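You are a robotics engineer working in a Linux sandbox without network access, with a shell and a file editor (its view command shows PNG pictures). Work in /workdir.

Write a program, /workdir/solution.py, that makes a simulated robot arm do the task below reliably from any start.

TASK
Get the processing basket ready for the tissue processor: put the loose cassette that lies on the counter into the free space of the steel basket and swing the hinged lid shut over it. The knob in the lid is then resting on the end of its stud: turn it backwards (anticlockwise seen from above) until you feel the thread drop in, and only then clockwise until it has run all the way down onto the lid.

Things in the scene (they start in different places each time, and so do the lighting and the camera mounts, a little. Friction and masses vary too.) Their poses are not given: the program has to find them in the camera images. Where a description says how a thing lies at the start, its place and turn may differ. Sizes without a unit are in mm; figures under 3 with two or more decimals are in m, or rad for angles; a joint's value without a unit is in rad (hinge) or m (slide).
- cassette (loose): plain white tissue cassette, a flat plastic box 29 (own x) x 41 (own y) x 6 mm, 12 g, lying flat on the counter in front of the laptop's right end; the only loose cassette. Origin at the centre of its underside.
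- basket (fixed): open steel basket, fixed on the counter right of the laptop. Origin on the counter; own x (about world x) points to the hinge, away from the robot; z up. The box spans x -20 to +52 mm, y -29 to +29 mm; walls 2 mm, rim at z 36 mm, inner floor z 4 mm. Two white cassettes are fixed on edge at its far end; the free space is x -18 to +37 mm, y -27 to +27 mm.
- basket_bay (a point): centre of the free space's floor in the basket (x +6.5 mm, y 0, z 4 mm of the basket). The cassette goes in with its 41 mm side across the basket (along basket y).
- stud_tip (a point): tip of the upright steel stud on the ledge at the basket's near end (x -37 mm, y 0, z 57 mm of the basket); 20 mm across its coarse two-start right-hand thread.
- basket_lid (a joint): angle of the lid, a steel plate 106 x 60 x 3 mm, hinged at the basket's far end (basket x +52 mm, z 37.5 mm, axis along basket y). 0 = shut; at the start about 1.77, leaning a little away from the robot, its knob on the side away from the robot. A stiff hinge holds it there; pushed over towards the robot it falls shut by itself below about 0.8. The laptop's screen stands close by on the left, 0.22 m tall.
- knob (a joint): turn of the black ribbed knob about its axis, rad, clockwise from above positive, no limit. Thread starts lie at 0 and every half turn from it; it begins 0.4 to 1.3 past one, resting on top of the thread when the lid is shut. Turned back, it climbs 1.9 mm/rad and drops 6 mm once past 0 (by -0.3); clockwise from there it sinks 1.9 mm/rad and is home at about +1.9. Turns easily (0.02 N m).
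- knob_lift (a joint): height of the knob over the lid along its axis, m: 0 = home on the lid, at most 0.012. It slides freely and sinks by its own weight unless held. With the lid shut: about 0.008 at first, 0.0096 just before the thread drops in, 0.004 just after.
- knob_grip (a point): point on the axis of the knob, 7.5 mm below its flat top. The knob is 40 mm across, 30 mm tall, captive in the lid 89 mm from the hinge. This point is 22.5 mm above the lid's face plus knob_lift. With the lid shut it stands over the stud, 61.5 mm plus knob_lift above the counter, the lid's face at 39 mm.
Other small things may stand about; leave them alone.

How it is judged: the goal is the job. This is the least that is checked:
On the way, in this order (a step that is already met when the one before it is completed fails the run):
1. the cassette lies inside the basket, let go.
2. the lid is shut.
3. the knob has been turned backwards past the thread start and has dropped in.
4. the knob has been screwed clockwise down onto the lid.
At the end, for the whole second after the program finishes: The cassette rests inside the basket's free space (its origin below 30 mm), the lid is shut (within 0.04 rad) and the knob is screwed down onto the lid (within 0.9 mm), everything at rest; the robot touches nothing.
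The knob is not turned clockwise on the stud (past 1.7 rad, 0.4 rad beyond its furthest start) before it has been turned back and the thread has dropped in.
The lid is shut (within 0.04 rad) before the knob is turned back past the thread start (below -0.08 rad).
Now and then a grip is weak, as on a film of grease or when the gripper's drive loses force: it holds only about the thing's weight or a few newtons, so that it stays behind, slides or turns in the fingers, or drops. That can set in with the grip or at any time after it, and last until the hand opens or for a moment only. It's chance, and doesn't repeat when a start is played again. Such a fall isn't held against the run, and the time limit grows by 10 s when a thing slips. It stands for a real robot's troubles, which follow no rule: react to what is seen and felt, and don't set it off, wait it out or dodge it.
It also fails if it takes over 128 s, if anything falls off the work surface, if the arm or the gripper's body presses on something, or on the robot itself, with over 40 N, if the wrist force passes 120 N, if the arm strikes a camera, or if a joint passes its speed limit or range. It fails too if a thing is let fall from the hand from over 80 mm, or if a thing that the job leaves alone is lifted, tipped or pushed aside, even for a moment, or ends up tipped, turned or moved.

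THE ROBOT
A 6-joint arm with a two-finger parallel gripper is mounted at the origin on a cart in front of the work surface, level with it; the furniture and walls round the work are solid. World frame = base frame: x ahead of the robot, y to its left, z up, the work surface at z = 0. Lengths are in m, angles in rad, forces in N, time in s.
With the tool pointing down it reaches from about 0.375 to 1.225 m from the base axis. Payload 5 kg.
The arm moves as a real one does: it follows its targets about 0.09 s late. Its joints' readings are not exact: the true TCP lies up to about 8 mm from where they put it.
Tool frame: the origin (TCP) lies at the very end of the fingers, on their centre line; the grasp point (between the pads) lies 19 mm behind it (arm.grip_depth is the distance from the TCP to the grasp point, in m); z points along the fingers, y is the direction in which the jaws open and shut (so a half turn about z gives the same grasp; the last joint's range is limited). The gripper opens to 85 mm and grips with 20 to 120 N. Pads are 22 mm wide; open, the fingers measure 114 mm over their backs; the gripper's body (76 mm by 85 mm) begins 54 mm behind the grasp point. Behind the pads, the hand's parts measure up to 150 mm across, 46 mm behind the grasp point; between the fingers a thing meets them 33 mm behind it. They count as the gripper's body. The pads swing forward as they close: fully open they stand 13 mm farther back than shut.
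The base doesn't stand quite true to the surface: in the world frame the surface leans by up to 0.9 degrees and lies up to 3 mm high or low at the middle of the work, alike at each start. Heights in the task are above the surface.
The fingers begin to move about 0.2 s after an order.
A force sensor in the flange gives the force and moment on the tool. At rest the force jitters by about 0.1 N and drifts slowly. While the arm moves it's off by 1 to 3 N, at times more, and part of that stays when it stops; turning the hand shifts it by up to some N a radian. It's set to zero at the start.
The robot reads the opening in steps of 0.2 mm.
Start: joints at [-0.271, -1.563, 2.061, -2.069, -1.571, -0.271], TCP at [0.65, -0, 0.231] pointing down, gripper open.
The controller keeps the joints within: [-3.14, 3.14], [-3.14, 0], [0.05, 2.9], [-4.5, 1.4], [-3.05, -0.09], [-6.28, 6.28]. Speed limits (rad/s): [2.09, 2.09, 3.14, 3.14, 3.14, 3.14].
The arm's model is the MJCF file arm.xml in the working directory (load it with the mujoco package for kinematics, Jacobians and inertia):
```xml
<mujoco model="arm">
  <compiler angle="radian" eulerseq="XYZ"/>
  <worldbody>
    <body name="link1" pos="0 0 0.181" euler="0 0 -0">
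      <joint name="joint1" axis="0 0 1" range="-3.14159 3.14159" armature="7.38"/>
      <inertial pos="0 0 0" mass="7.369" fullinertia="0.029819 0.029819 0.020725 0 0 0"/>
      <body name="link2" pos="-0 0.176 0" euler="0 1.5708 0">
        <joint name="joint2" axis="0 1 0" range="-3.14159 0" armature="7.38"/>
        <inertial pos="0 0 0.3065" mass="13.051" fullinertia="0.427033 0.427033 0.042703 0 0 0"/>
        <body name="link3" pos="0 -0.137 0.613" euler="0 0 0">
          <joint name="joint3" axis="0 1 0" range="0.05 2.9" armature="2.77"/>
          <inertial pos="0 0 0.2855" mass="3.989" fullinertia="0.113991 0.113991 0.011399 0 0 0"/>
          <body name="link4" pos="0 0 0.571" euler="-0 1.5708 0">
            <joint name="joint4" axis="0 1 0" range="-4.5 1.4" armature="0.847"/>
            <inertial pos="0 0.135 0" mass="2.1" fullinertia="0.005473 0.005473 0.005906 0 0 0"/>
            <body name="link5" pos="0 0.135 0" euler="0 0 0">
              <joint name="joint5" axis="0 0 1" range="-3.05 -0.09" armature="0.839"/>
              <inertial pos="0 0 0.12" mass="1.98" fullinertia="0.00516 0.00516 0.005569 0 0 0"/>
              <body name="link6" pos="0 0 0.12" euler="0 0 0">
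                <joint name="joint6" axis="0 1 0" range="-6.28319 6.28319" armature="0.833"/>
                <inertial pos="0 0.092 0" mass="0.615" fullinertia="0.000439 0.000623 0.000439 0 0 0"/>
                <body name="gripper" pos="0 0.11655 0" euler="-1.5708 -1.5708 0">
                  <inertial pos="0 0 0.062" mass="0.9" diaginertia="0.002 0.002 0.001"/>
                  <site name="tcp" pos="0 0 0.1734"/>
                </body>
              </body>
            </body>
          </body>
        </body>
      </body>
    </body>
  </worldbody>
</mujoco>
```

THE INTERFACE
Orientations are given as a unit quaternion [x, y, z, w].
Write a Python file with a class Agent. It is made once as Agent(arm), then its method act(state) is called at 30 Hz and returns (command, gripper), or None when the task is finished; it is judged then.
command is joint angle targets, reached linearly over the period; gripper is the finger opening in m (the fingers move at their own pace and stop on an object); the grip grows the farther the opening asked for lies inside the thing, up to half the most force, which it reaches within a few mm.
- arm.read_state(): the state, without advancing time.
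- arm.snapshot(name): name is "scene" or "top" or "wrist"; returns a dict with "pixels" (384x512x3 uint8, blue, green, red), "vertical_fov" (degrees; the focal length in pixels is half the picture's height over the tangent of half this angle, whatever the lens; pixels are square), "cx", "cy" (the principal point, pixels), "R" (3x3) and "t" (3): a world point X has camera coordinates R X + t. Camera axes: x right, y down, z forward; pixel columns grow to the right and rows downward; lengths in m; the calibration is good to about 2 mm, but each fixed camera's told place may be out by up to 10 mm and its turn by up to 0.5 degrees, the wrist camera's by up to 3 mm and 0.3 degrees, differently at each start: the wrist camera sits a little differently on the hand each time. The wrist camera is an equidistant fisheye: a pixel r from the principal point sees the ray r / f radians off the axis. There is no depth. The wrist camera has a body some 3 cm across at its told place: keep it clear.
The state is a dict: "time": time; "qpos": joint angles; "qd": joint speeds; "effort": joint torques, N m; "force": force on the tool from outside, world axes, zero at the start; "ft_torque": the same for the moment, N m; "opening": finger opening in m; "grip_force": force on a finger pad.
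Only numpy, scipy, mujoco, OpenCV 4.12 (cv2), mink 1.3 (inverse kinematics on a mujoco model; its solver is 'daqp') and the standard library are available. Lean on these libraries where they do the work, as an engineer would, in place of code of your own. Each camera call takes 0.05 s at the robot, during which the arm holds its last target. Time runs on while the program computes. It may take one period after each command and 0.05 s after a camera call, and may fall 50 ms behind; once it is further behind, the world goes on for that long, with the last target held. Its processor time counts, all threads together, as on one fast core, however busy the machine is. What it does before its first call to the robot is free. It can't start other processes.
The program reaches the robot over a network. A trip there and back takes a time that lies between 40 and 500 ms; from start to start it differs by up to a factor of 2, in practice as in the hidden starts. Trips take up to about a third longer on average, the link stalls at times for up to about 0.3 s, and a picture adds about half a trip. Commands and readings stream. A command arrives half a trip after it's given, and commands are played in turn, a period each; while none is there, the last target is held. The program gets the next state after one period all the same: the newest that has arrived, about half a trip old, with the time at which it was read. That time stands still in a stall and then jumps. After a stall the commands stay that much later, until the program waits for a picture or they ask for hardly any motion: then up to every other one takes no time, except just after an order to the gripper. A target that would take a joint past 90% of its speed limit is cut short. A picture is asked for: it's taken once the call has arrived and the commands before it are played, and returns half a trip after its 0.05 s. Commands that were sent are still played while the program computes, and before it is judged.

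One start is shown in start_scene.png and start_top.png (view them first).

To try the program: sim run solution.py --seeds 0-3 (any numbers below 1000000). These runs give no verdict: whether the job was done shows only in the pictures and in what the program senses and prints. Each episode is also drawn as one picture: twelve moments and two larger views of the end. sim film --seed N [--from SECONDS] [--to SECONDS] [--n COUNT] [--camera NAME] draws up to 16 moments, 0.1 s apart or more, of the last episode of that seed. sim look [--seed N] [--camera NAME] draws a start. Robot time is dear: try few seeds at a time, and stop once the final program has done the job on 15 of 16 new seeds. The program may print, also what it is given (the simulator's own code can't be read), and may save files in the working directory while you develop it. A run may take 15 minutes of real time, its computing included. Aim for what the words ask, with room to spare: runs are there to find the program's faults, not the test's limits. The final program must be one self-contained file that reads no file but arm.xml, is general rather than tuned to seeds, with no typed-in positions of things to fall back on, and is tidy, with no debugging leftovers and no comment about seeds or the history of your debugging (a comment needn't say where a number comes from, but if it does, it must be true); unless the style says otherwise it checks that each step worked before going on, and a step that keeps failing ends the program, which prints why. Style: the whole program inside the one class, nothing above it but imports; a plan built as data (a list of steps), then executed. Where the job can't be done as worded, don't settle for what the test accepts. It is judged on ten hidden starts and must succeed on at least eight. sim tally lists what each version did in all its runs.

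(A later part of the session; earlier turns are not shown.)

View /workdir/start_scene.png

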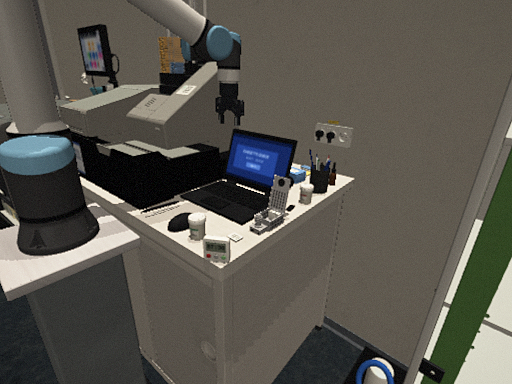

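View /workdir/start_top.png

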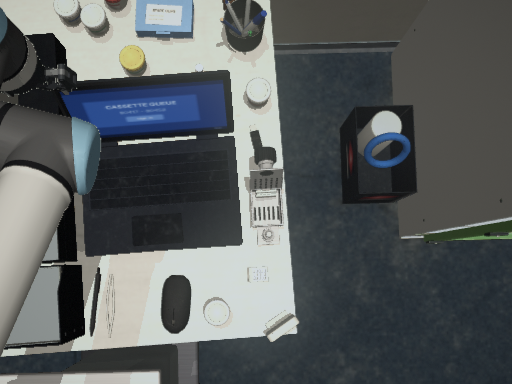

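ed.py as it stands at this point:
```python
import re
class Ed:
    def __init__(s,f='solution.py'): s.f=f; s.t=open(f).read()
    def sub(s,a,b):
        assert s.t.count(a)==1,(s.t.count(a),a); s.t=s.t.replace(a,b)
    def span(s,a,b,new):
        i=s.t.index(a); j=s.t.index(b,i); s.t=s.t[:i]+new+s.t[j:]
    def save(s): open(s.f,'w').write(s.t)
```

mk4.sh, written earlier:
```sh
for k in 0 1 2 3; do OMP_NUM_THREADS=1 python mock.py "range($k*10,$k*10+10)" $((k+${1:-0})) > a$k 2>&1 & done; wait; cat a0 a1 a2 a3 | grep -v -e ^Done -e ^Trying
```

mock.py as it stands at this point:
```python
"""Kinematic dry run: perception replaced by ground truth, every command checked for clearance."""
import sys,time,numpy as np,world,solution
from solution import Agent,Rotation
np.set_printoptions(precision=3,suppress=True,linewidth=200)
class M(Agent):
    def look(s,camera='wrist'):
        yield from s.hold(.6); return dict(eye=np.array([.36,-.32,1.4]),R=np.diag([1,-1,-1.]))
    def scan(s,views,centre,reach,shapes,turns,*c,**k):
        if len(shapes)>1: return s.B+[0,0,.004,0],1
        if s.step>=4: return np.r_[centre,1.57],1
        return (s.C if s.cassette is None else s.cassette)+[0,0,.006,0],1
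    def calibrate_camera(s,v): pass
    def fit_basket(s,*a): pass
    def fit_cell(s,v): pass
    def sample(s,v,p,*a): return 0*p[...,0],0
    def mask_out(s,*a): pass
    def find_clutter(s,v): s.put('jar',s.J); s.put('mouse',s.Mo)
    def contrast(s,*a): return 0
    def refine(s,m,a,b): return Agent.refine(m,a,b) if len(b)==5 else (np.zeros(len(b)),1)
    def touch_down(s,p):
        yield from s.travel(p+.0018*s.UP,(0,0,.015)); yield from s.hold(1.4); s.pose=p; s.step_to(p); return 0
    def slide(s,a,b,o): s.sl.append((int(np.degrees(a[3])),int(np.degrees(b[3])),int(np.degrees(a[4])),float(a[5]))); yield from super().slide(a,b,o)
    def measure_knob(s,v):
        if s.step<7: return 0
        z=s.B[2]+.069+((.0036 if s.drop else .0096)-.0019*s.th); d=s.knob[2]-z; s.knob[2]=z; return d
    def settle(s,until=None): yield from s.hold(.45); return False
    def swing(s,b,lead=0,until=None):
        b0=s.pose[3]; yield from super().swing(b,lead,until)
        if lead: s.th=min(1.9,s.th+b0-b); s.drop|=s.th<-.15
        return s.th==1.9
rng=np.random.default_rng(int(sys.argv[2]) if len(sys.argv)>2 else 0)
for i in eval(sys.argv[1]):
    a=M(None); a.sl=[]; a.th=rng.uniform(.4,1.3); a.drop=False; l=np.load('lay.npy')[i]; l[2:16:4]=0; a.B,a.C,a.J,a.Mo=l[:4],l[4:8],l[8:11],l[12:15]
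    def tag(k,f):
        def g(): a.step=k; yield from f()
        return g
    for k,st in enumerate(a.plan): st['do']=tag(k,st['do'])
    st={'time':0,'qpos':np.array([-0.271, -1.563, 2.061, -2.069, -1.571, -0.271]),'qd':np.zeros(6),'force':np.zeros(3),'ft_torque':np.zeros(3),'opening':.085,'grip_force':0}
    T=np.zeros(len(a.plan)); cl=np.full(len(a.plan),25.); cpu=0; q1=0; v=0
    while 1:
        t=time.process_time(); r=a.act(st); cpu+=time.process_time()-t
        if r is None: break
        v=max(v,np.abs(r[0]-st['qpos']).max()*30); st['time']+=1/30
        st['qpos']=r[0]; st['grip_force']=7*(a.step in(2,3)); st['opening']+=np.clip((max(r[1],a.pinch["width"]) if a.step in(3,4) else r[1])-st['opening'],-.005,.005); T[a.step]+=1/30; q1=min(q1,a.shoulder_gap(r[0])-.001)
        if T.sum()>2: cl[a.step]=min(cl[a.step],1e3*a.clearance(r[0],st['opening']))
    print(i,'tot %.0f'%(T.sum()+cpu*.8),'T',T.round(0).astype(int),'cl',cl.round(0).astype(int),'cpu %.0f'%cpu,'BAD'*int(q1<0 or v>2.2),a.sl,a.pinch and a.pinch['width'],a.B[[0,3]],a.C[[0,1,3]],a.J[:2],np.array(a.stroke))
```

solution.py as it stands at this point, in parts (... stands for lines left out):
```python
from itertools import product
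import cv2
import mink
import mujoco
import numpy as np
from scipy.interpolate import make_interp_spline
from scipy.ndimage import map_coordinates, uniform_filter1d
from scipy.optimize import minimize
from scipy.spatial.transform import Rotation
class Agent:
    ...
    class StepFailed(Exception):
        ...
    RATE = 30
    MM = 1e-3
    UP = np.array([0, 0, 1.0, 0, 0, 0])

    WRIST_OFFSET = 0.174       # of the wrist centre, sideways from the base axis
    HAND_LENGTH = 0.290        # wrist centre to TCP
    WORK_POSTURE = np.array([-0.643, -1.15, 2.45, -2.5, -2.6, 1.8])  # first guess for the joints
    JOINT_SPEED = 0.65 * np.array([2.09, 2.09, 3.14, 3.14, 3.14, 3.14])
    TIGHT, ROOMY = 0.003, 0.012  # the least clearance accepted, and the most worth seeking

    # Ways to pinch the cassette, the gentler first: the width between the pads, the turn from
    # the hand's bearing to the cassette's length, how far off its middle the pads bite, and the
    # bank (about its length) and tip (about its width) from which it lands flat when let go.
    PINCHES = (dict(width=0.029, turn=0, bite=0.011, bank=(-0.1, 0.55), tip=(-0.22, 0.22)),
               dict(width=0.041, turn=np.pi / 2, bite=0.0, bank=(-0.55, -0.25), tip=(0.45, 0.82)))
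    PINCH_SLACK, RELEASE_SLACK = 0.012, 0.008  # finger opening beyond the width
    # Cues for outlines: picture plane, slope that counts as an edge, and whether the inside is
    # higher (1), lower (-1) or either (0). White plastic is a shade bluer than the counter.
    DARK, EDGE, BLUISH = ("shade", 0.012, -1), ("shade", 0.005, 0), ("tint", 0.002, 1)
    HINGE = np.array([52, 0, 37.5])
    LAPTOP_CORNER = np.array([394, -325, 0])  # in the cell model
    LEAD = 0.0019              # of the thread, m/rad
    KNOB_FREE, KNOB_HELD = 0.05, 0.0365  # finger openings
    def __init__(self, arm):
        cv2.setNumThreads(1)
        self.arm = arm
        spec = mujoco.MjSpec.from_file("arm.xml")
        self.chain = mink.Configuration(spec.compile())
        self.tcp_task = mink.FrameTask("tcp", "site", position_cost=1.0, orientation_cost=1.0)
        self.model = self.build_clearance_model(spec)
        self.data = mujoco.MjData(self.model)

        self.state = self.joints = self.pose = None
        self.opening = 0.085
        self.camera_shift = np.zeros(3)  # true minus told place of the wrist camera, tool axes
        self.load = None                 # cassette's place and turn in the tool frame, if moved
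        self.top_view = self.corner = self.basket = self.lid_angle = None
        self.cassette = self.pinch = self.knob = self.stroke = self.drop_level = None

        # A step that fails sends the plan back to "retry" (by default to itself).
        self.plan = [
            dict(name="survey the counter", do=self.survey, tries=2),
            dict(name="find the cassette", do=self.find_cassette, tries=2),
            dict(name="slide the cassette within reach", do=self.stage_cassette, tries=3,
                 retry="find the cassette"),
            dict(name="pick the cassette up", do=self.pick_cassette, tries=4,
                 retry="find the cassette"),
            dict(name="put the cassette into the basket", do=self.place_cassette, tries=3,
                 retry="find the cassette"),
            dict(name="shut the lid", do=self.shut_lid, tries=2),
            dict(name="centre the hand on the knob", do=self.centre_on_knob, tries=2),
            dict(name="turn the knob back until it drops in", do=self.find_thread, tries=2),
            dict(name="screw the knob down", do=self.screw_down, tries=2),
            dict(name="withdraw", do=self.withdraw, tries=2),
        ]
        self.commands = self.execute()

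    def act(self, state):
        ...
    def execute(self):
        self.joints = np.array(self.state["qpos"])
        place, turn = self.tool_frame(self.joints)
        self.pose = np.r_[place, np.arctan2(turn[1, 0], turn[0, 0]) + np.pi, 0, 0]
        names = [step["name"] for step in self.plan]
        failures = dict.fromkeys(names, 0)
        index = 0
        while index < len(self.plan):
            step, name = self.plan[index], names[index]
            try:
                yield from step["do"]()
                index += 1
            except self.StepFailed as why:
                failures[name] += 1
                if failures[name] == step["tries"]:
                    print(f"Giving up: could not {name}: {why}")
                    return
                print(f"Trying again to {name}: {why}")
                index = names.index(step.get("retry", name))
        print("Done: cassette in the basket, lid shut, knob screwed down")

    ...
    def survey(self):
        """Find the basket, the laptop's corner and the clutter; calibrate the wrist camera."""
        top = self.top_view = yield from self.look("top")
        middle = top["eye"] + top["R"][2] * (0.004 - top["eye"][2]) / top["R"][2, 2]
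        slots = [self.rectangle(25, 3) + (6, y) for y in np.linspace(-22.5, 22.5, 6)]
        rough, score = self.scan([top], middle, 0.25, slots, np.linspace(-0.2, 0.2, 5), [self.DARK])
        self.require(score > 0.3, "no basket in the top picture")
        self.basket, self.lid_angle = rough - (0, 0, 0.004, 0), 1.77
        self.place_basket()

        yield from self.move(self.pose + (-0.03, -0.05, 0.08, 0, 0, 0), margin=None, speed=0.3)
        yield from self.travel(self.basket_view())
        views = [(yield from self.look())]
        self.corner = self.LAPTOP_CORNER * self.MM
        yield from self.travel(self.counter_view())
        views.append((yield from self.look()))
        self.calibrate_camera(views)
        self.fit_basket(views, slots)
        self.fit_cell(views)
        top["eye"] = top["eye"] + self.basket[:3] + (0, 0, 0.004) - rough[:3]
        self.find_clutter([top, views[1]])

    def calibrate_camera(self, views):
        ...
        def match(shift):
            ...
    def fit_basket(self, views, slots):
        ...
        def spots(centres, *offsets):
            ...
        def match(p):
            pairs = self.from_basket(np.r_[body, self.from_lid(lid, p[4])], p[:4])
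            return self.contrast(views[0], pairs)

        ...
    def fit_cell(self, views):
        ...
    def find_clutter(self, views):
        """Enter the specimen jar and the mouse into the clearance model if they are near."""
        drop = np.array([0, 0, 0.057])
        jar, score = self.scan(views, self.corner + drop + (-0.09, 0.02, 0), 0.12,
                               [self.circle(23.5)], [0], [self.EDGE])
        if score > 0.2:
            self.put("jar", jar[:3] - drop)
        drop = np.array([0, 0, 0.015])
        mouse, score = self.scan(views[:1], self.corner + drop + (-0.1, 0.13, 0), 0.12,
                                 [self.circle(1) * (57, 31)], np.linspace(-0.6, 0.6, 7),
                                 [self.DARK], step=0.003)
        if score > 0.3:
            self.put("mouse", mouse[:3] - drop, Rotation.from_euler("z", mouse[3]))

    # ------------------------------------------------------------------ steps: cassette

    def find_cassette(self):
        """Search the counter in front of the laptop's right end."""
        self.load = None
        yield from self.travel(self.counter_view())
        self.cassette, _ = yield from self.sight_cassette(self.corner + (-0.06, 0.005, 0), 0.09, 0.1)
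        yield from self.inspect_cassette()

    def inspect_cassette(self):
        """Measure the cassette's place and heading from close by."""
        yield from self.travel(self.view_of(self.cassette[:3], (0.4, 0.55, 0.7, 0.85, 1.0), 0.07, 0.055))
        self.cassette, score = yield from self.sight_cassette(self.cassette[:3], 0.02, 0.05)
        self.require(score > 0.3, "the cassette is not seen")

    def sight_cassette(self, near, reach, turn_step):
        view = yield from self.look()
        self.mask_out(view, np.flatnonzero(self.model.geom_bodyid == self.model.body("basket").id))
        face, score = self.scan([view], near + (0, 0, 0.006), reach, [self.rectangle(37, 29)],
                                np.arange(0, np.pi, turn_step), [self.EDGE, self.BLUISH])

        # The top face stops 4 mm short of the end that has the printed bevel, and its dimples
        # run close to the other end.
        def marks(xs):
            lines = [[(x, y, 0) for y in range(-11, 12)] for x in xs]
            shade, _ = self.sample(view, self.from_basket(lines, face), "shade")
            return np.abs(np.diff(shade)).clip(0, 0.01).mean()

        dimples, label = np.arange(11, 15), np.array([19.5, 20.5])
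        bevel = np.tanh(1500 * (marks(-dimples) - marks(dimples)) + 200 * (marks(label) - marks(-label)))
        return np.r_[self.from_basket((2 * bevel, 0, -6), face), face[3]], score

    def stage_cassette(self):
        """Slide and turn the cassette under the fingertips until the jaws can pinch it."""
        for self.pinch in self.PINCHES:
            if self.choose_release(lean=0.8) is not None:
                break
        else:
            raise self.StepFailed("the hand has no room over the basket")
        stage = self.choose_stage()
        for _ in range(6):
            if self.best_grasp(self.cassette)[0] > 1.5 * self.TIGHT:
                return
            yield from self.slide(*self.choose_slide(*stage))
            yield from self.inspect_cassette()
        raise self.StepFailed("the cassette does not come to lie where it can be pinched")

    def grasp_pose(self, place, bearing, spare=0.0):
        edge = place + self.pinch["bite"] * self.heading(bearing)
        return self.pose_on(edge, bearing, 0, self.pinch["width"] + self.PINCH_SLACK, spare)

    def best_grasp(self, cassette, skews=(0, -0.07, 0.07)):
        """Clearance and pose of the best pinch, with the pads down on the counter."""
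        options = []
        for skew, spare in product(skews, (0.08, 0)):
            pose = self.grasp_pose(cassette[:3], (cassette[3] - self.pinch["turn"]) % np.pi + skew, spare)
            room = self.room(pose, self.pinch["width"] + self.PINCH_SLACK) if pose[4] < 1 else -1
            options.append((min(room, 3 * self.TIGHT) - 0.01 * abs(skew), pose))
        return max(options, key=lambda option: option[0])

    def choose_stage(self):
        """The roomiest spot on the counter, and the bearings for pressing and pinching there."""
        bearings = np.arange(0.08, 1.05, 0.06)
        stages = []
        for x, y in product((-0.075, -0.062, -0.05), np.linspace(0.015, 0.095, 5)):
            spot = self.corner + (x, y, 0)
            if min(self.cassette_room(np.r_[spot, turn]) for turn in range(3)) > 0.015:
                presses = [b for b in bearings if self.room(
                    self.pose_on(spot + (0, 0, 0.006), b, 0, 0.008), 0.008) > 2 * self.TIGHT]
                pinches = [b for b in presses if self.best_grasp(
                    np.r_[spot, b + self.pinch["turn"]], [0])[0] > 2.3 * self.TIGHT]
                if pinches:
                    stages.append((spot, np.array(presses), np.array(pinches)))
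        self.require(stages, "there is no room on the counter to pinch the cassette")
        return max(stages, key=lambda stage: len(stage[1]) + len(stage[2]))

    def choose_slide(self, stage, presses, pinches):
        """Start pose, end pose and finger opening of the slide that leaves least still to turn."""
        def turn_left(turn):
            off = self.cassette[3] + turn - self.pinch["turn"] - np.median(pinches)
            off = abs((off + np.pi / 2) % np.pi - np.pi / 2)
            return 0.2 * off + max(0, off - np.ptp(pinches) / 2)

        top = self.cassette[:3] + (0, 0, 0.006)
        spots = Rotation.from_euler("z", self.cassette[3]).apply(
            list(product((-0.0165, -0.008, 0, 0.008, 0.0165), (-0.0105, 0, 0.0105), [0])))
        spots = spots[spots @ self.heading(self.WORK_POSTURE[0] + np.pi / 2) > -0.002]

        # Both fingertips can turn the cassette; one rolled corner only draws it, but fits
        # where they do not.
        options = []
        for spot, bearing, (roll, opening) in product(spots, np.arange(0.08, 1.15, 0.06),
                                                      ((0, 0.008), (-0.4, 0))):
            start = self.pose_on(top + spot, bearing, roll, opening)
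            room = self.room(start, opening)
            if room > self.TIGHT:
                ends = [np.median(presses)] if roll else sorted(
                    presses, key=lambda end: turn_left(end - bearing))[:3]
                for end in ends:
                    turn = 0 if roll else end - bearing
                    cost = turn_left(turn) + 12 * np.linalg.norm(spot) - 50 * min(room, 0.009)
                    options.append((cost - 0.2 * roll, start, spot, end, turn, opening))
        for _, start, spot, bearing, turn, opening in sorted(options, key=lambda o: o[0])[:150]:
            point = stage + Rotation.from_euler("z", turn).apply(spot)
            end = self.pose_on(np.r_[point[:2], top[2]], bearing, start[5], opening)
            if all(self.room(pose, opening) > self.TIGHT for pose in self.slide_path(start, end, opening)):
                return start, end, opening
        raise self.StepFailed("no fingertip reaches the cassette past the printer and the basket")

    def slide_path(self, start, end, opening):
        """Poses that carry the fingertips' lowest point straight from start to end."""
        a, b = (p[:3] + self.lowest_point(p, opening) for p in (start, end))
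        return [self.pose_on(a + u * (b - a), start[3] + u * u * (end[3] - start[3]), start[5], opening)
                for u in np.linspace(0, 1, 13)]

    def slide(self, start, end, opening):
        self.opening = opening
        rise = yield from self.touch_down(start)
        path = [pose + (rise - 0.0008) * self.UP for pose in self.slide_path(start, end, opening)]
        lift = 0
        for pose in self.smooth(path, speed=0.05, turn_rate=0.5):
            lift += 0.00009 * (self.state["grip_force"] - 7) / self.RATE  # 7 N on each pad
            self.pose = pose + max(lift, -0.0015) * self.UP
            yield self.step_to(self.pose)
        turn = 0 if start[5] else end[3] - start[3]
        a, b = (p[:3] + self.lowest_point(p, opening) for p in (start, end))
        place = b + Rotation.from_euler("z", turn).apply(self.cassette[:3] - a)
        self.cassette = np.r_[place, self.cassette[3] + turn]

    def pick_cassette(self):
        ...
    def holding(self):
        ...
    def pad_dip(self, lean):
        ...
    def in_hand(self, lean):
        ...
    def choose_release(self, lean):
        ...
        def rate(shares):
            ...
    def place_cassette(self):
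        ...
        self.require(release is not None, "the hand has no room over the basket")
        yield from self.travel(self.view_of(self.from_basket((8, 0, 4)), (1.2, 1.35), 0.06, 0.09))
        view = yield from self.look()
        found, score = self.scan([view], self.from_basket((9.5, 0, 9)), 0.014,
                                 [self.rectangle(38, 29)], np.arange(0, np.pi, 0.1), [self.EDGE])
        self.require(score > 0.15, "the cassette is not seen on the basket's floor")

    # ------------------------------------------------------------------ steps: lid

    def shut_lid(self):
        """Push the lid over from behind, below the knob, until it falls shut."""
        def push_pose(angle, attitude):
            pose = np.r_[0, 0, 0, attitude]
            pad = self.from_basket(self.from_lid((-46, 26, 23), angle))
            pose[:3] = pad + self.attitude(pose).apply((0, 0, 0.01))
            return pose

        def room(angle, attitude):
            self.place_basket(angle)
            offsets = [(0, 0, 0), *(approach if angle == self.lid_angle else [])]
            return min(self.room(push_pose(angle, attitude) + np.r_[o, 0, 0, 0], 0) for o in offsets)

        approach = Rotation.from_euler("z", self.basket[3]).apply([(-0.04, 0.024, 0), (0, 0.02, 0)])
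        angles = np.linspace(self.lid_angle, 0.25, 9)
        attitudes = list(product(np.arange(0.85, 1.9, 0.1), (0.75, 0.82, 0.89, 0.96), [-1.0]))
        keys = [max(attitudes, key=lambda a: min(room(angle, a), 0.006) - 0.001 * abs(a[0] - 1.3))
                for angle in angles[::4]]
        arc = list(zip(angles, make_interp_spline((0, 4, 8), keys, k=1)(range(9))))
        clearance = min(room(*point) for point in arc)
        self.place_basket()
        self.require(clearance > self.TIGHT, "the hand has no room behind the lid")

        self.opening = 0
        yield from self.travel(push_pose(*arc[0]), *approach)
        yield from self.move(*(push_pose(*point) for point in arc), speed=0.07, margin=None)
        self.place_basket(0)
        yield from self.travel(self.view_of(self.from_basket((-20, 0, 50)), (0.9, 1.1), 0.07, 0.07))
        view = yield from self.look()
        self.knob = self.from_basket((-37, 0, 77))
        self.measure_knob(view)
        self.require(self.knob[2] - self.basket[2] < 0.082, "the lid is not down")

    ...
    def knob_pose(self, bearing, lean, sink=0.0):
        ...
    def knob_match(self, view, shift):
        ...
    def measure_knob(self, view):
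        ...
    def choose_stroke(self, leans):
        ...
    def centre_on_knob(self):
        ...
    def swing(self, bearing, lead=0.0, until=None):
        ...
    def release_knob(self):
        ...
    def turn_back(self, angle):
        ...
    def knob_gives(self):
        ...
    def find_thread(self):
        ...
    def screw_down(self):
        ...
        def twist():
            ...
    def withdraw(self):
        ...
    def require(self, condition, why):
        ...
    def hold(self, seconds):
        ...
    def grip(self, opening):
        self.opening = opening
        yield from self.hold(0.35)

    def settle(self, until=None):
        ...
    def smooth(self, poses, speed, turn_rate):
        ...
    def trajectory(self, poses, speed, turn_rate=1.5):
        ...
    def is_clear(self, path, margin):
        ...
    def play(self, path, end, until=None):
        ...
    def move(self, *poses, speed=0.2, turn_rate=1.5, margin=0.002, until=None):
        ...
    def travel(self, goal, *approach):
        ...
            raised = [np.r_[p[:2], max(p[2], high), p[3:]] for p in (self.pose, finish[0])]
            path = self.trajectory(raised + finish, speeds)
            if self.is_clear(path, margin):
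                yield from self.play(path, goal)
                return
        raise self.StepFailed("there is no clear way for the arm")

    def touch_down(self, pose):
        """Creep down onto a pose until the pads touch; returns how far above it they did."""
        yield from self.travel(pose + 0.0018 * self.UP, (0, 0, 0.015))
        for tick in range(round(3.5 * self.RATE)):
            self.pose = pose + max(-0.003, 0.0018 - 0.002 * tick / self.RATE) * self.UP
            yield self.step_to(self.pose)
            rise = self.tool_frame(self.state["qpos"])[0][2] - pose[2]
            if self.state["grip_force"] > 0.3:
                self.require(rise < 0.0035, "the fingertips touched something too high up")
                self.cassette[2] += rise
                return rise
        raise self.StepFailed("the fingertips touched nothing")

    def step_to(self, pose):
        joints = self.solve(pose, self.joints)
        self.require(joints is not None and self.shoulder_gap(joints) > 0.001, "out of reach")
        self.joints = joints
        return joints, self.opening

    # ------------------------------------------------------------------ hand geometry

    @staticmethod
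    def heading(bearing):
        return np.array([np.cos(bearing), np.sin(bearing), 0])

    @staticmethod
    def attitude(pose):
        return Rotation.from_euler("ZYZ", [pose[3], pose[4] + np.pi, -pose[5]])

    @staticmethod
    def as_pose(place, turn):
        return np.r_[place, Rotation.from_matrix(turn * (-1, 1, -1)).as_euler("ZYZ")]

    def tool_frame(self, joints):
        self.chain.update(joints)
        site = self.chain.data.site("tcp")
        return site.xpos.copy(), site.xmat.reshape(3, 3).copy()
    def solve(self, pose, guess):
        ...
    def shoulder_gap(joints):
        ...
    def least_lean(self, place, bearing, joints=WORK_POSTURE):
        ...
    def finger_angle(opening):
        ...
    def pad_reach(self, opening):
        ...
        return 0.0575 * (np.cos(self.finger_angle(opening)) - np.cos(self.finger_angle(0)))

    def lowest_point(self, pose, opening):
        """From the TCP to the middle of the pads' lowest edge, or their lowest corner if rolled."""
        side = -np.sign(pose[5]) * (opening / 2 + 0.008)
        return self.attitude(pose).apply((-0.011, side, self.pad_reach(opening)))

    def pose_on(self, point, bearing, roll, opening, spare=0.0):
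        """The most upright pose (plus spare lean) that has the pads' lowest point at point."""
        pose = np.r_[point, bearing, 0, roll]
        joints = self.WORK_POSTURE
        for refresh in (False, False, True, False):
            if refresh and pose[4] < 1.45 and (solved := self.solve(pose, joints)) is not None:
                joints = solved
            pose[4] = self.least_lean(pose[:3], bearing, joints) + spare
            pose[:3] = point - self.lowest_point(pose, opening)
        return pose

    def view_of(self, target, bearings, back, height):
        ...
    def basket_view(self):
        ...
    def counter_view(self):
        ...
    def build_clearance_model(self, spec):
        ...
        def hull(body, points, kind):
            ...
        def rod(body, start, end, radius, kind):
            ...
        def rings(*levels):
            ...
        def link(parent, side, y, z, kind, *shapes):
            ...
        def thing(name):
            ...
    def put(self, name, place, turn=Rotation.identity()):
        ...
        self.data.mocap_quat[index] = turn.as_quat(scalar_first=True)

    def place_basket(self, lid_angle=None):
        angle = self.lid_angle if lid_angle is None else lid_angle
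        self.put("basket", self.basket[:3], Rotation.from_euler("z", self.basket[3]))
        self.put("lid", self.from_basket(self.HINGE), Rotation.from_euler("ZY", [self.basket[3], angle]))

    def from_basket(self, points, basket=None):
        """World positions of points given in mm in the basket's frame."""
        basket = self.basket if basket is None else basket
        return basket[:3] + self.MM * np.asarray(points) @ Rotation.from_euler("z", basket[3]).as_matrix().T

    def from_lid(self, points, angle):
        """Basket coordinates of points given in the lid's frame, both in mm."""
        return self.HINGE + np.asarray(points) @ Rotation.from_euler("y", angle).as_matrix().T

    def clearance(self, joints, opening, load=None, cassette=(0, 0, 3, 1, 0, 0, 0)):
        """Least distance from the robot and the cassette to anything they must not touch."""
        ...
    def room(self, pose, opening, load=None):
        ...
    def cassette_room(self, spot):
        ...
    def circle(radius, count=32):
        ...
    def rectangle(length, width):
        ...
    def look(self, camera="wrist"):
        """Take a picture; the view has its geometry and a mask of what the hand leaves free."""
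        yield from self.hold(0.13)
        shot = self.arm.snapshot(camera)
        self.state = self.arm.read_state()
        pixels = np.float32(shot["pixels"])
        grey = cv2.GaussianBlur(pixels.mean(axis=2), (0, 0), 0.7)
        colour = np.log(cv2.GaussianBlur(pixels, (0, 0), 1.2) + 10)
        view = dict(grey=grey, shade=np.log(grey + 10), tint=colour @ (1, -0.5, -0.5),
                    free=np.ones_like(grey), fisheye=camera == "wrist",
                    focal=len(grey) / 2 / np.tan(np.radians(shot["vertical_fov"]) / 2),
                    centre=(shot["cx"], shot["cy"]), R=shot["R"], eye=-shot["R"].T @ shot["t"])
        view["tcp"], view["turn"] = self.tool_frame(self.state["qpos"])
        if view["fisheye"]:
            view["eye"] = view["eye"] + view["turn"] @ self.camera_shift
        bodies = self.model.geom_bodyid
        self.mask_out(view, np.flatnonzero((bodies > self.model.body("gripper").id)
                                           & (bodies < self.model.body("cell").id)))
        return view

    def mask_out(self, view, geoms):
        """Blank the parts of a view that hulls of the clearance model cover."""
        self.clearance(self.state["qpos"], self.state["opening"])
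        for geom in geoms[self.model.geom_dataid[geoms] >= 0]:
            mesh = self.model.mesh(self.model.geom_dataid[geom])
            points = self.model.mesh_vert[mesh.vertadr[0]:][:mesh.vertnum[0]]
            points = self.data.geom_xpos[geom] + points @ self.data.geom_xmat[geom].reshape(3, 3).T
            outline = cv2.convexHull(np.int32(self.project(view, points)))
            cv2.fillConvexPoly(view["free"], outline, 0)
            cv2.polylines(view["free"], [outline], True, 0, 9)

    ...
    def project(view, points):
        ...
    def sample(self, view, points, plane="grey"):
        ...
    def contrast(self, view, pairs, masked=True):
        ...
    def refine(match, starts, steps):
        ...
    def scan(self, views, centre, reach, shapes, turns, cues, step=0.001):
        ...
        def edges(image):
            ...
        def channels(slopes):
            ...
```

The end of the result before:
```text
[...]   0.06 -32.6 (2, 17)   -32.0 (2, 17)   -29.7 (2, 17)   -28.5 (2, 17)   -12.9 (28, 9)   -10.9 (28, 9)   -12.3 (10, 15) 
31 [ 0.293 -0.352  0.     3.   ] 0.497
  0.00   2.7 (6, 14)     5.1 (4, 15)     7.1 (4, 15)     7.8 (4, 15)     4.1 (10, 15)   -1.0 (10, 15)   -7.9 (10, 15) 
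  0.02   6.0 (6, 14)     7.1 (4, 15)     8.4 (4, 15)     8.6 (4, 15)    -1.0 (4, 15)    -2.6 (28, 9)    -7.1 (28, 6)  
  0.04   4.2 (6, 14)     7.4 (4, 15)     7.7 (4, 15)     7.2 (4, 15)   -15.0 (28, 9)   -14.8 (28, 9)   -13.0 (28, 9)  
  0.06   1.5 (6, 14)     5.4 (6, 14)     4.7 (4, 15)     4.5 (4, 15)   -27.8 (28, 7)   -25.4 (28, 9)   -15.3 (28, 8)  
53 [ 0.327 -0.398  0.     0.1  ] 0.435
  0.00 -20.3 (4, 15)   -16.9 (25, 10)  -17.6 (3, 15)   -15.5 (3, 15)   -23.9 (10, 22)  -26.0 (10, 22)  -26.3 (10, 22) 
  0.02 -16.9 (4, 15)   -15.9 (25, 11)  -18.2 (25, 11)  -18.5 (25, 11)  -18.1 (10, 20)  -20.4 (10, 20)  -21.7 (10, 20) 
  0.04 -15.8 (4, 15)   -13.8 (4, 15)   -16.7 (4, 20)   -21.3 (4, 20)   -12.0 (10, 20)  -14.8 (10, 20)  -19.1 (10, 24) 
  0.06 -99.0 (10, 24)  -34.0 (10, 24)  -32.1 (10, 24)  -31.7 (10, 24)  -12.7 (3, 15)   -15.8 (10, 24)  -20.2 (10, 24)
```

```bash
cd /workdir && cat > p.py <<'E'
from ed import Ed
e=Ed()
e.span("    # Ways to pinch","    # Cues for","""    # Ways to pinch the cassette: the width between the pads, the turn from the hand's bearing to
    # the cassette's length, how far off its middle the pads bite, the hand's least lean, and the
    # bank (about its length) and tip (about its width) from which it lands flat when let go.
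    SIDES = dict(width=0.029, turn=0, bite=0.011, lean=0.8, bank=(-0.1, 0.55), tip=(-0.22, 0.22))
    ENDS = dict(width=0.041, turn=np.pi / 2, bite=0, lean=0.75, bank=(-0.55, -0.25), tip=(0.45, 0.82))
    PINCHES = (SIDES, ENDS, {**ENDS, "lean": 0.9})
    PINCH_SLACK, RELEASE_SLACK = 0.012, 0.008  # finger opening beyond the width
    # Roll and finger opening for pressing on the cassette. Both fingertips can turn it; one
    # alone only draws it along, but reaches farther.
    BOTH_TIPS, ONE_TIP = [(0, 0.008)], [(-0.3, 0.015), (0.15, 0.03), (0.2, 0.05)]
""")
e.sub("self.top_view = self.corner =","self.corner =")
e.sub("top = self.top_view = yield","top = yield")
e.sub("self.cassette = self.pinch = self.knob = self.stroke = self.drop_level = None","self.cassette = self.bevel = self.pinch = self.stages = None\n        self.knob = self.stroke = self.drop_level = None")
e.sub("if score > 0.2:\n            self.put(\"jar\"","if score > 0.3:\n            self.put(\"jar\"")
e.span("    def find_cassette","    def slide_path",'''    def find_cassette(self):
        """Search the counter in front of the laptop's right end."""
        self.load = None
        yield from self.travel(self.counter_view())
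        if self.opening < self.WIDE_OPEN:
            yield from self.grip(self.WIDE_OPEN)
        view = yield from self.look()
        self.sight_cassette(view, self.corner + (-0.05, 0.005, 0), 0.1, 0.1)
        yield from self.inspect_cassette()

    def inspect_cassette(self):
        """Measure the cassette's place and heading from close by."""
        place = self.cassette[:3]
        yield from self.travel(self.view_of(place, (0.4, 0.55, 0.7, 0.85, 1.0), 0.07, 0.055))
        self.sight_cassette((yield from self.look()), place, 0.025, 0.05)

    def sight_cassette(self, view, near, reach, turn_step):
        """Locate the cassette by the outline of its top face."""
        self.mask_out(view, self.model.geom_bodyid == self.model.body("basket").id)
        face, score = self.scan([view], near + (0, 0, 0.006), reach, [self.rectangle(37, 29)],
                                np.arange(0, np.pi, turn_step), [self.EDGE, self.BLUISH])
        self.require(score > 0.35, "the cassette is not seen")

        # The top face stops 4 mm short of the end that has the printed bevel, and its dimples
        # run close to the other end.
        def marks(xs):
            lines = [[(x, y, 0) for y in range(-11, 12)] for x in xs]
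            shade, _ = self.sample(view, self.in_world(lines, face), "shade")
            return np.abs(np.diff(shade)).clip(0, 0.01).mean()

        dimples, label = np.arange(11, 15), np.array([19.5, 20.5])
        self.bevel = np.tanh(1500 * (marks(-dimples) - marks(dimples))
                             + 200 * (marks(label) - marks(-label)))
        self.cassette = np.r_[self.in_world((2 * self.bevel, 0, -6), face), face[3]]

    def stage_cassette(self):
        """Slide and turn the cassette under the fingertips until the jaws can pinch it."""
        def effort(pinch):
            turn = self.half_turns(self.cassette[3] - pinch["turn"] - self.pose[3])
            return self.choose_release(pinch, pinch["lean"])[0] + 25 * abs(turn)

        self.pinch = self.pinch or min(self.PINCHES, key=effort)
        for _ in range(6):
            if self.best_grasp(self.cassette)[0] > 1.3 * self.TIGHT:
                return
            self.stages = self.stages or self.find_stages()
            yield from self.slide(*self.choose_slide())
            yield from self.inspect_cassette()
        raise self.StepFailed("the cassette does not come to lie where it can be pinched")

    def best_grasp(self, cassette, skews=(0, -0.07, 0.07)):
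        """Clearance and pose of the best pinch, with the pads down on the counter."""
        opening = self.pinch["width"] + self.PINCH_SLACK
        options = []
        for skew in skews:
            bearing = self.half_turns(cassette[3] - self.pinch["turn"]) + skew
            pose = self.pose_on(cassette[:3] + self.pinch["bite"] * self.heading(bearing),
                                bearing, 0, opening, self.pinch["lean"])
            room = self.room(pose, opening) if pose[4] < 1.05 else -1
            options.append((min(room, 3 * self.TIGHT) - 0.01 * abs(skew), pose))
        return max(options, key=lambda option: option[0])

    def find_stages(self):
        """The roomiest spots on the counter, each with its bearings for pressing and pinching."""
        stages = []
        (roll, opening), = self.BOTH_TIPS
        for x, y in product(np.linspace(-0.084, -0.036, 5), np.linspace(0, 0.108, 7)):
            spot = self.corner + (x, y, 0)
            if min(self.cassette_room(np.r_[spot, turn]) for turn in range(3)) < 0.008:
                continue
            presses = [b for b in self.BEARINGS if 1.7 * self.TIGHT < self.room(
                self.pose_on(spot + (0, 0, 0.006), b, roll, opening), opening)]
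            pinches = [b for b in presses if 2 * self.TIGHT < self.best_grasp(
                np.r_[spot, b + self.pinch["turn"]], [0])[0]]
            if pinches:
                stages.append(dict(spot=spot, presses=presses, pinches=pinches,
                                   scope=len(presses) + len(pinches)))
        self.require(stages, "there is no room on the counter to pinch the cassette")
        return sorted(stages, key=lambda stage: -stage["scope"])[:6]

    def choose_slide(self):
        """Poses and finger opening of the slide that leaves the least still to do."""
        for tips, margin, bearings in ((self.BOTH_TIPS, self.TIGHT, self.BEARINGS),
                                       (self.ONE_TIP, self.TIGHT / 2, np.arange(0.6, 1.25, 0.03))):
            options = sorted(self.slide_options(tips, margin, bearings), key=lambda o: o[0])
            for _, start, point, bearing, opening in options[:120]:
                path = self.slide_path(start, point, bearing, opening)
                apart = min(self.cassette_room(self.cassette) - 0.001, 0.005)
                if all(self.cassette_room(self.dragged(start, pose, opening)) > apart
                       and self.room(pose, opening) > margin for pose in path):
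                    return list(self.slide_path(start, point, bearing, opening)), opening
        raise self.StepFailed("no fingertip reaches the cassette past the printer and the basket")

    def slide_options(self, tips, margin, bearings):
        """Cost, start pose, end point, end bearing and opening of slides onto the stages."""
        def turn_left(turn, stage):
            off = abs(self.half_turns(
                self.cassette[3] + turn - self.pinch["turn"] - np.median(stage["pinches"])))
            return 0.2 * off + max(0, off - np.ptp(stage["pinches"]) / 2)

        for x, y, (roll, opening) in product(range(-16, 17, 8), (-1, 0, 1), tips):
            offset = self.in_world((x - 2 * self.bevel, y * (12 if roll else 10), 6), self.cassette)
            offset -= self.cassette[:3]
            if offset @ self.heading(self.WORK_POSTURE[0] + np.pi / 2) < (0.007 if roll else -0.003):
                continue
            for bearing in bearings:
                start = self.pose_on(self.cassette[:3] + offset, bearing, roll, opening)
                room = self.room(start, opening)
                for stage in self.stages if room > margin else ():
                    turns = {end: 0 if roll else end - bearing for end in stage["presses"][::-1]}
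                    for end in sorted(turns, key=lambda end: turn_left(turns[end], stage))[:3]:
                        cost = (turn_left(turns[end], stage) + 12 * np.linalg.norm(offset[:2])
                                - 50 * min(room, 3 * self.TIGHT) - 0.02 * stage["scope"])
                        point = stage["spot"] + Rotation.from_euler("z", turns[end]).apply(offset)
                        yield cost, start, point, end, opening

''')
e.span("    def slide_path","    # ------------------------------------------------------------------ steps: lid",'''    def slide_path(self, start, point, bearing, opening):
        """Poses that carry the pressing point level and straight to a point, turning late."""
        origin = start[:3] + self.lowest_point(start, opening)
        for u in np.linspace(0, 1, 13):
            yield self.pose_on(origin + u * (point - origin) * (1, 1, 0),
                               start[3] + u * u * (bearing - start[3]), start[5], opening)

    def dragged(self, start, pose, opening):
        """Where the cassette lies once the fingertips have dragged it from start to pose."""
        turn = 0 if start[5] else pose[3] - start[3]
        origin, point = (p[:3] + self.lowest_point(p, opening) for p in (start, pose))
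        place = point + Rotation.from_euler("z", turn).apply(self.cassette[:3] - origin)
        return np.r_[place, self.cassette[3] + turn]

    def slide(self, path, opening):
        self.opening = opening
        rise = yield from self.touch_down(path[0])
        lift = 0
        for pose in self.smooth(path + (rise - 0.0008) * self.UP, speed=0.05, turn_rate=0.5):
            lift += 0.00009 * (self.state["grip_force"] - 7) / self.RATE  # 7 N on each pad
            yield self.step_to(pose + max(lift, -0.0015) * self.UP)
        self.cassette = self.dragged(path[0], path[-1], opening)

    def pick_cassette(self):
        width = self.pinch["width"]
        _, grasp = self.best_grasp(self.cassette)
        _, self.release, room = self.choose_release(self.pinch, grasp[4])
        self.require(room > self.TIGHT, "the hand has no room over the basket")
        self.opening = width + self.PINCH_SLACK
        rise = yield from self.touch_down(grasp)
        dip = (self.pad_reach(width) - self.pad_reach(self.opening)) * np.cos(grasp[4])
        yield from self.move(grasp + (rise + dip + 0.0006) * self.UP, margin=None)
        yield from self.grip(width - 0.004)
        yield from self.move(self.pose + 0.02 * self.UP, speed=0.06, margin=None)

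        view = yield from self.look()
        face = self.in_world((-2 * self.bevel, 0, 26), self.cassette)
        _, score = self.scan([view], face, 0.003, [self.rectangle(37, 29)],
                             self.cassette[3] + np.linspace(-0.1, 0.1, 5), [self.EDGE, self.BLUISH])
        if score < 0.0 or self.state["grip_force"] < 10:
            yield from self.move(self.pose - 0.015 * self.UP, speed=0.06, margin=None)
            yield from self.grip(width + self.PINCH_SLACK)
            raise self.StepFailed("the cassette is not held firmly and level")
        self.load = self.in_hand(self.pinch, grasp[4])

    def in_hand(self, pinch, lean):
        """The cassette's place and turn in the tool frame once pinched at this lean."""
        pose = np.array([0, 0, 0, 0, lean, 0])
        place = self.lowest_point(pose, pinch["width"]) - (pinch["bite"], 0, 0.0006)
        to_tool = self.attitude(pose).inv()
        return to_tool.apply(place), to_tool * Rotation.from_euler("z", pinch["turn"])

    def choose_release(self, pinch, lean):
        """Cost, pose and clearance for holding the cassette low, square and level in the bay."""
        load = self.in_hand(pinch, lean)
        corners = list(product((-20.5, 20.5), (-14.5, 14.5), (0, 6)))
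        low, high = np.transpose([(-0.15, 0.25), pinch["bank"], pinch["tip"], (0, 1), (20, 48)])

        def rate(shares):
            skew, bank, tip, along, height = low + np.clip(shares, 0, 1) * (high - low)
            turn = Rotation.from_euler("ZYX", [np.pi / 2 - skew, tip, bank])
            least, most = turn.apply(corners).min(axis=0), turn.apply(corners).max(axis=0)
            place = (np.interp(along, (0, 1), (-14 - least[0], 34 - most[0])),
                     23.5 - most[1], height - least[2])
            hand = Rotation.from_euler("z", self.basket[3]) * turn * load[1].inv()
            pose = self.as_pose(self.from_basket(place) - hand.apply(load[0]), hand.as_matrix())
            room = self.room(pose, pinch["width"] + self.RELEASE_SLACK, load)
            cost = height + 40 * abs(skew) + 20 * (abs(bank) + abs(tip)) + 10 * abs(along - 0.5)
            return cost + 30000 * max(0, 1.3 * self.TIGHT - room), pose, room

        thirds = (0.2, 0.5, 0.8)
        starts = product((0.2, 0.5), thirds, thirds, (0.1, 0.5), (0.6, 0.9))
        return rate(self.refine(lambda shares: -rate(shares)[0] / 500, starts, [0.1] * 5)[0])

    def place_cassette(self):
        yield from self.travel(self.release, (0, 0, 0.015))
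        yield from self.hold(0.2)
        yield from self.grip(self.pinch["width"] + self.RELEASE_SLACK)
        self.load = None
        yield from self.travel(self.view_of(self.from_basket((8, 0, 4)), (1.2, 1.35), 0.06, 0.09))
        view = yield from self.look()
        _, score = self.scan([view], self.from_basket((9.5, 0, 9)), 0.014,
                             [self.rectangle(38, 29)], np.arange(0, np.pi, 0.1), [self.EDGE])
        self.require(score > 0.15, "the cassette is not seen on the basket's floor")

''')
e.sub("self.pinch = self.stages = None","self.pinch = self.stages = self.release = None")
e.sub("self.opening = 0.085","self.opening = self.WIDE_OPEN")
e.sub("    TIGHT, ROOMY","    WIDE_OPEN = 0.085\n    BEARINGS = np.arange(0.02, 1.15, 0.06)  # tried over the counter\n    TIGHT, ROOMY")
e.span("    def from_basket","    def from_lid",'''    def in_world(self, points, frame):
        """World positions of points given in mm in a level frame (x, y, z, turn)."""
        turn = Rotation.from_euler("z", frame[3]).as_matrix()
        return frame[:3] + self.MM * np.asarray(points) @ turn.T

    def from_basket(self, points):
        return self.in_world(points, self.basket)

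''')
e.sub("self.from_basket(np.r_[body, self.from_lid(lid, p[4])], p[:4])","self.in_world(np.r_[body, self.from_lid(lid, p[4])], p[:4])")
e.sub('''    @staticmethod
    def attitude''','''    @staticmethod
    def half_turns(angle):
        """What is left of an angle after the nearest number of half turns."""
        return (angle + np.pi / 2) % np.pi - np.pi / 2

    @staticmethod
    def attitude''')
e.sub("opening, spare=0.0):\n        \"\"\"The most upright pose (plus spare lean) that has the pads' lowest point at point.","opening, lean=0.0):\n        \"\"\"The most upright pose, of at least this lean, with the pads' lowest point at point.")
e.sub("self.least_lean(pose[:3], bearing, joints) + spare","max(lean, self.least_lean(pose[:3], bearing, joints))")
e.sub('''        self.mask_out(view, np.flatnonzero((bodies > self.model.body("gripper").id)
                                           & (bodies < self.model.body("cell").id)))''','''        self.mask_out(view, (bodies > self.model.body("gripper").id)
                      & (bodies < self.model.body("cell").id))''')
e.sub("def mask_out(self, view, geoms)","def mask_out(self, view, chosen)")
e.sub("geoms[self.model.geom_dataid[geoms] >= 0]","np.flatnonzero(chosen & (self.model.geom_dataid >= 0))")
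e.span("    def touch_down","    # ------------------------------------------------------------------ hand geo",'''    def touch_down(self, pose):
        """Creep down onto a pose until the pads touch; returns how far above it they did."""
        yield from self.travel(pose + 0.0018 * self.UP, (0, 0, 0.015))
        rest = self.state["force"][2]
        for tick in range(round(3.5 * self.RATE)):
            yield self.step_to(pose + max(-0.003, 0.0018 - 0.002 * tick / self.RATE) * self.UP)
            rise = self.tool_frame(self.state["qpos"])[0][2] - pose[2]
            if self.state["grip_force"] > 0.3:
                self.require(rise < 0.0035, "the fingertips touched something too high up")
                self.cassette[2] += rise
                return rise
            self.require(self.state["force"][2] - rest < 10, "the hand touched before its tips did")
        raise self.StepFailed("the fingertips touched nothing")

    def step_to(self, pose):
        joints = self.solve(pose, self.joints)
        self.require(joints is not None and self.shoulder_gap(joints) > 0.001, "out of reach")
        self.pose, self.joints = pose, joints
        return joints, self.opening

''')
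e.sub("[(-0.04, 0.024, 0), (0, 0.02, 0)])","\n            [(-0.04, 0.026, 0), (-0.02, 0.026, 0), (0, 0.021, 0)])")
e.sub('''        self.opening = opening
        yield from self.hold(0.35)''','''        seconds = 0.22 + abs(opening - self.opening) / 0.1
        self.opening = opening
        yield from self.hold(seconds)''')
e.save()
e=Ed('mock.py')
e.sub("def slide(s,a,b,o): s.sl","def slide(s,P,o): a,b=P[0],P[-1]; s.sl"); e.sub("super().slide(a,b,o)","super().slide(P,o)")
e.sub("s.put('mouse',s.Mo)","s.put('mouse',s.Mo,Rotation.from_euler('z',l[15]))"); e.sub("7*(a.step in(2,3))","7*(a.step==2)+50*(a.step==3)")
e.save()
e=Ed('wrap.txt'); e.sub("s.from_basket(np.c_","s.in_world(np.c_"); e.sub("('choose_stage',","('find_stages',"); e.sub("s.say(n,r); return r","s.say(n,(r[0][0],r[0][-1],r[1]) if n=='choose_slide' else [(x['spot'],x['scope']) for x in r[:2]] if n=='find_stages' else r); return r"); e.save()
E
python p.py; cat > sm.sh <<'E'
grep Giving all.txt | sort | uniq -c; grep -c BAD all.txt; grep -A1 -e Giving -e Error all.txt | grep -v '^--' | paste - - | sed -e 's/Giving up: could not//' -e 's/tot.*cpu//' | sort | cut -c1-250; grep tot all.txt | sort -k3 -n | tail -8 | cut -c1-330;  grep tot all.txt | sort -k3 -n | sed -n 60p
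E
time bash mk4.sh > all.txt; bash sm.sh
```

```text
      1 Giving up: could not centre the hand on the knob: the hand has no room at the knob
      9 Giving up: could not slide the cassette within reach: no fingertip reaches the cassette past the printer and the basket
      8 Giving up: could not slide the cassette within reach: there is no room on the counter to pinch the cassette
0
 centre the hand on the knob: the hand has no room at the knob	87  5  [(42, 11, 46, 0.0)] 0.041 [0.39 0.03] [ 0.339 -0.287  2.6  ] [ 0.246 -0.276] None
 slide the cassette within reach: no fingertip reaches the cassette past the printer and the basket	1  5  [] 0.029 [0.47 0.09] [ 0.354 -0.397  0.   ] [ 0.234 -0.243] None
 slide the cassette within reach: no fingertip reaches the cassette past the printer and the basket	52  4  [] 0.029 [ 0.477 -0.12 ] [ 0.299 -0.371  1.7  ] [ 0.23  -0.252] None
 slide the cassette within reach: no fingertip reaches the cassette past the printer and the basket	53  3  [] 0.041 [0.435 0.06 ] [ 0.327 -0.398  0.1  ] [ 0.282 -0.274] None
 slide the cassette within reach: no fingertip reaches the cassette past the printer and the basket	55  6  [] 0.029 [ 0.493 -0.09 ] [ 0.382 -0.392  0.2  ] [ 0.241 -0.256] None
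 slide the cassette within reach: no fingertip reaches the cassette past the printer and the basket	64  5  [] 0.041 [ 0.502 -0.06 ] [ 0.326 -0.387  2.4  ] [ 0.254 -0.282] None
 slide the cassette within reach: no fingertip reaches the cassette past the printer and the basket	71  4  [] 0.041 [0.452 0.03 ] [ 0.312 -0.385  0.   ] [ 0.236 -0.258] None
 slide the cassette within reach: no fingertip reaches the cassette past the printer and the basket	76  8  [] 0.029 [0.461 0.03 ] [ 0.353 -0.385  1.6  ] [ 0.272 -0.248] None
 slide the cassette within reach: no fingertip reaches the cassette past the printer and the basket	79  5  [] 0.029 [ 0.5  -0.06] [ 0.331 -0.364  0.4  ] [ 0.266 -0.226] None
 slide the cassette within reach: no fingertip reaches the cassette past the printer and the basket	83  4  [] 0.041 [ 0.457 -0.03 ] [ 0.309 -0.375  2.6  ] [ 0.283 -0.275] None
 slide the cassette within reach: there is no room on the counter to pinch the cassette	10  3  [] 0.041 [ 0.502 -0.09 ] [ 0.316 -0.317  2.2  ] [ 0.371 -0.383] None
 slide the cassette within reach: there is no room on the counter to pinch the cassette	105  2  [] 0.029 [ 0.479 -0.03 ] [ 0.368 -0.378  1.1  ] [ 0.298 -0.297] None
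 slide the cassette within reach: there is no room on the counter to pinch the cassette	108  3  [] 0.041 [ 0.495 -0.03 ] [ 0.338 -0.294  2.6  ] [ 0.267 -0.291] None
 slide the cassette within reach: there is no room on the counter to pinch the cassette	25  3  [] 0.029 [ 0.446 -0.03 ] [ 0.354 -0.371  0.1  ] [ 0.278 -0.281] None
 slide the cassette within reach: there is no room on the counter to pinch the cassette	31  3  [] 0.029 [ 0.497 -0.03 ] [ 0.293 -0.352  3.   ] [ 0.286 -0.267] None
 slide the cassette within reach: there is no room on the counter to pinch the cassette	54  3  [] 0.029 [0.45 0.03] [ 0.344 -0.362  1.65 ] [ 0.297 -0.277] None
 slide the cassette within reach: there is no room on the counter to pinch the cassette	86  4  [] 0.041 [0.478 0.   ] [ 0.308 -0.334  2.1  ] [ 0. -1.] None
 slide the cassette within reach: there is no room on the counter to pinch the cassette	94  3  [] 0.029 [ 0.451 -0.12 ] [ 0.334 -0.316  0.2  ] [ 0.293 -0.258] None
27 tot 91 T [ 5  2 17  4  5  5  4 18 25  1] cl [ 25  21   7   9   4 -14   5  -2  -2   5] cpu 6  [(49, 14, 66, 0.0), (45, 14, 40, 0.0), (38, 8, 41, 0.0)] 0.029 [ 0.483 -0.03 ] [ 0.34  -0.376  2.   ] [ 0.238 -0.246] [0.92 1.36 0.98]
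111 tot 92 T [ 5  2 15  4  4  5  3 22 26  1] cl [ 25  25   5   9   3 -13   5  -2  -2   4] cpu 5  [(42, 21, 67, 0.0), (38, 21, 50, 0.0), (38, 11, 50, 0.0)] 0.029 [0.445 0.03 ] [ 0.293 -0.331  1.5  ] [ 0.228 -0.24 ] [0.76 1.08 1.02]
92 tot 93 T [ 5  2 15  4  5  5  3 21 26  1] cl [ 25  25   7   9   4 -13   5  -2  -2   5] cpu 6  [(42, 18, 56, 0.0), (42, 18, 45, 0.0), (38, 8, 46, 0.0)] 0.029 [0.478 0.   ] [ 0.32  -0.314  1.7  ] [ 0.237 -0.244] [0.76 1.12 0.9 ]
102 tot 96 T [ 5  2  7  4  4  6  3 28 32  1] cl [ 25  18  10  10   4 -13   5  -2  -2   4] cpu 5  [(35, 38, 68, 0.0)] 0.041 [ 0.406 -0.03 ] [ 0.289 -0.324  1.8  ] [ 0.274 -0.232] [0.72 1.   1.18]
8 tot 96 T [ 5  2 11  4  4  6  3 18 36  1] cl [ 25  25  10   9   4 -13   4  -2  -2   5] cpu 5  [(45, 18, 65, 0.0), (38, 18, 44, 0.0)] 0.041 [0.418 0.06 ] [ 0.316 -0.345  2.98 ] [ 0.253 -0.242] [0.8  1.08 1.18]
116 tot 99 T [ 5  2 18  4  4  6  3 22 28  1] cl [ 25  17   2  12   4 -13   5  -2  -2   5] cpu 7  [(42, 42, 70, 0.15), (45, 11, 39, 0.0), (38, 11, 40, 0.0)] 0.041 [0.447 0.09 ] [ 0.338 -0.381  0.   ] [ 0.233 -0.246] [0.8  1.16 1.02]
26 tot 104 T [ 5  2 18  4  4  6  3 18 36  1] cl [ 25  25   1   9   4 -14   5  -2  -2   5] cpu 7  [(39, 38, 71, 0.15), (45, 8, 40, 0.0), (49, 8, 35, 0.0)] 0.041 [0.407 0.03 ] [ 0.299 -0.365  0.12 ] [ 0.259 -0.247] [0.8  1.04 1.22]
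48 tot 141 T [ 5  2 12  4  4  6  3 46 53  1] cl [ 25  25   9  10   4 -14   5  -2  -2   5] cpu 6  [(35, 56, 68, 0.0), (11, 32, 43, 0.0)] 0.041 [0.395 0.03 ] [ 0.277 -0.328  1.1  ] [ 0.237 -0.264] [0.8  0.96 1.3 ]
18 tot 76 T [ 5  2  6  4  4  5  3 18 25  1] cl [ 25  25  10   9   4 -14   5  -2  -2   4] cpu 4  [(42, 42, 66, 0.0)] 0.029 [ 0.462 -0.09 ] [ 0.31  -0.355  0.6  ] [ 0.246 -0.295] [0.76 1.2  0.94]

real	2m59.244s
user	10m46.664s
sys	0m0.917s
```

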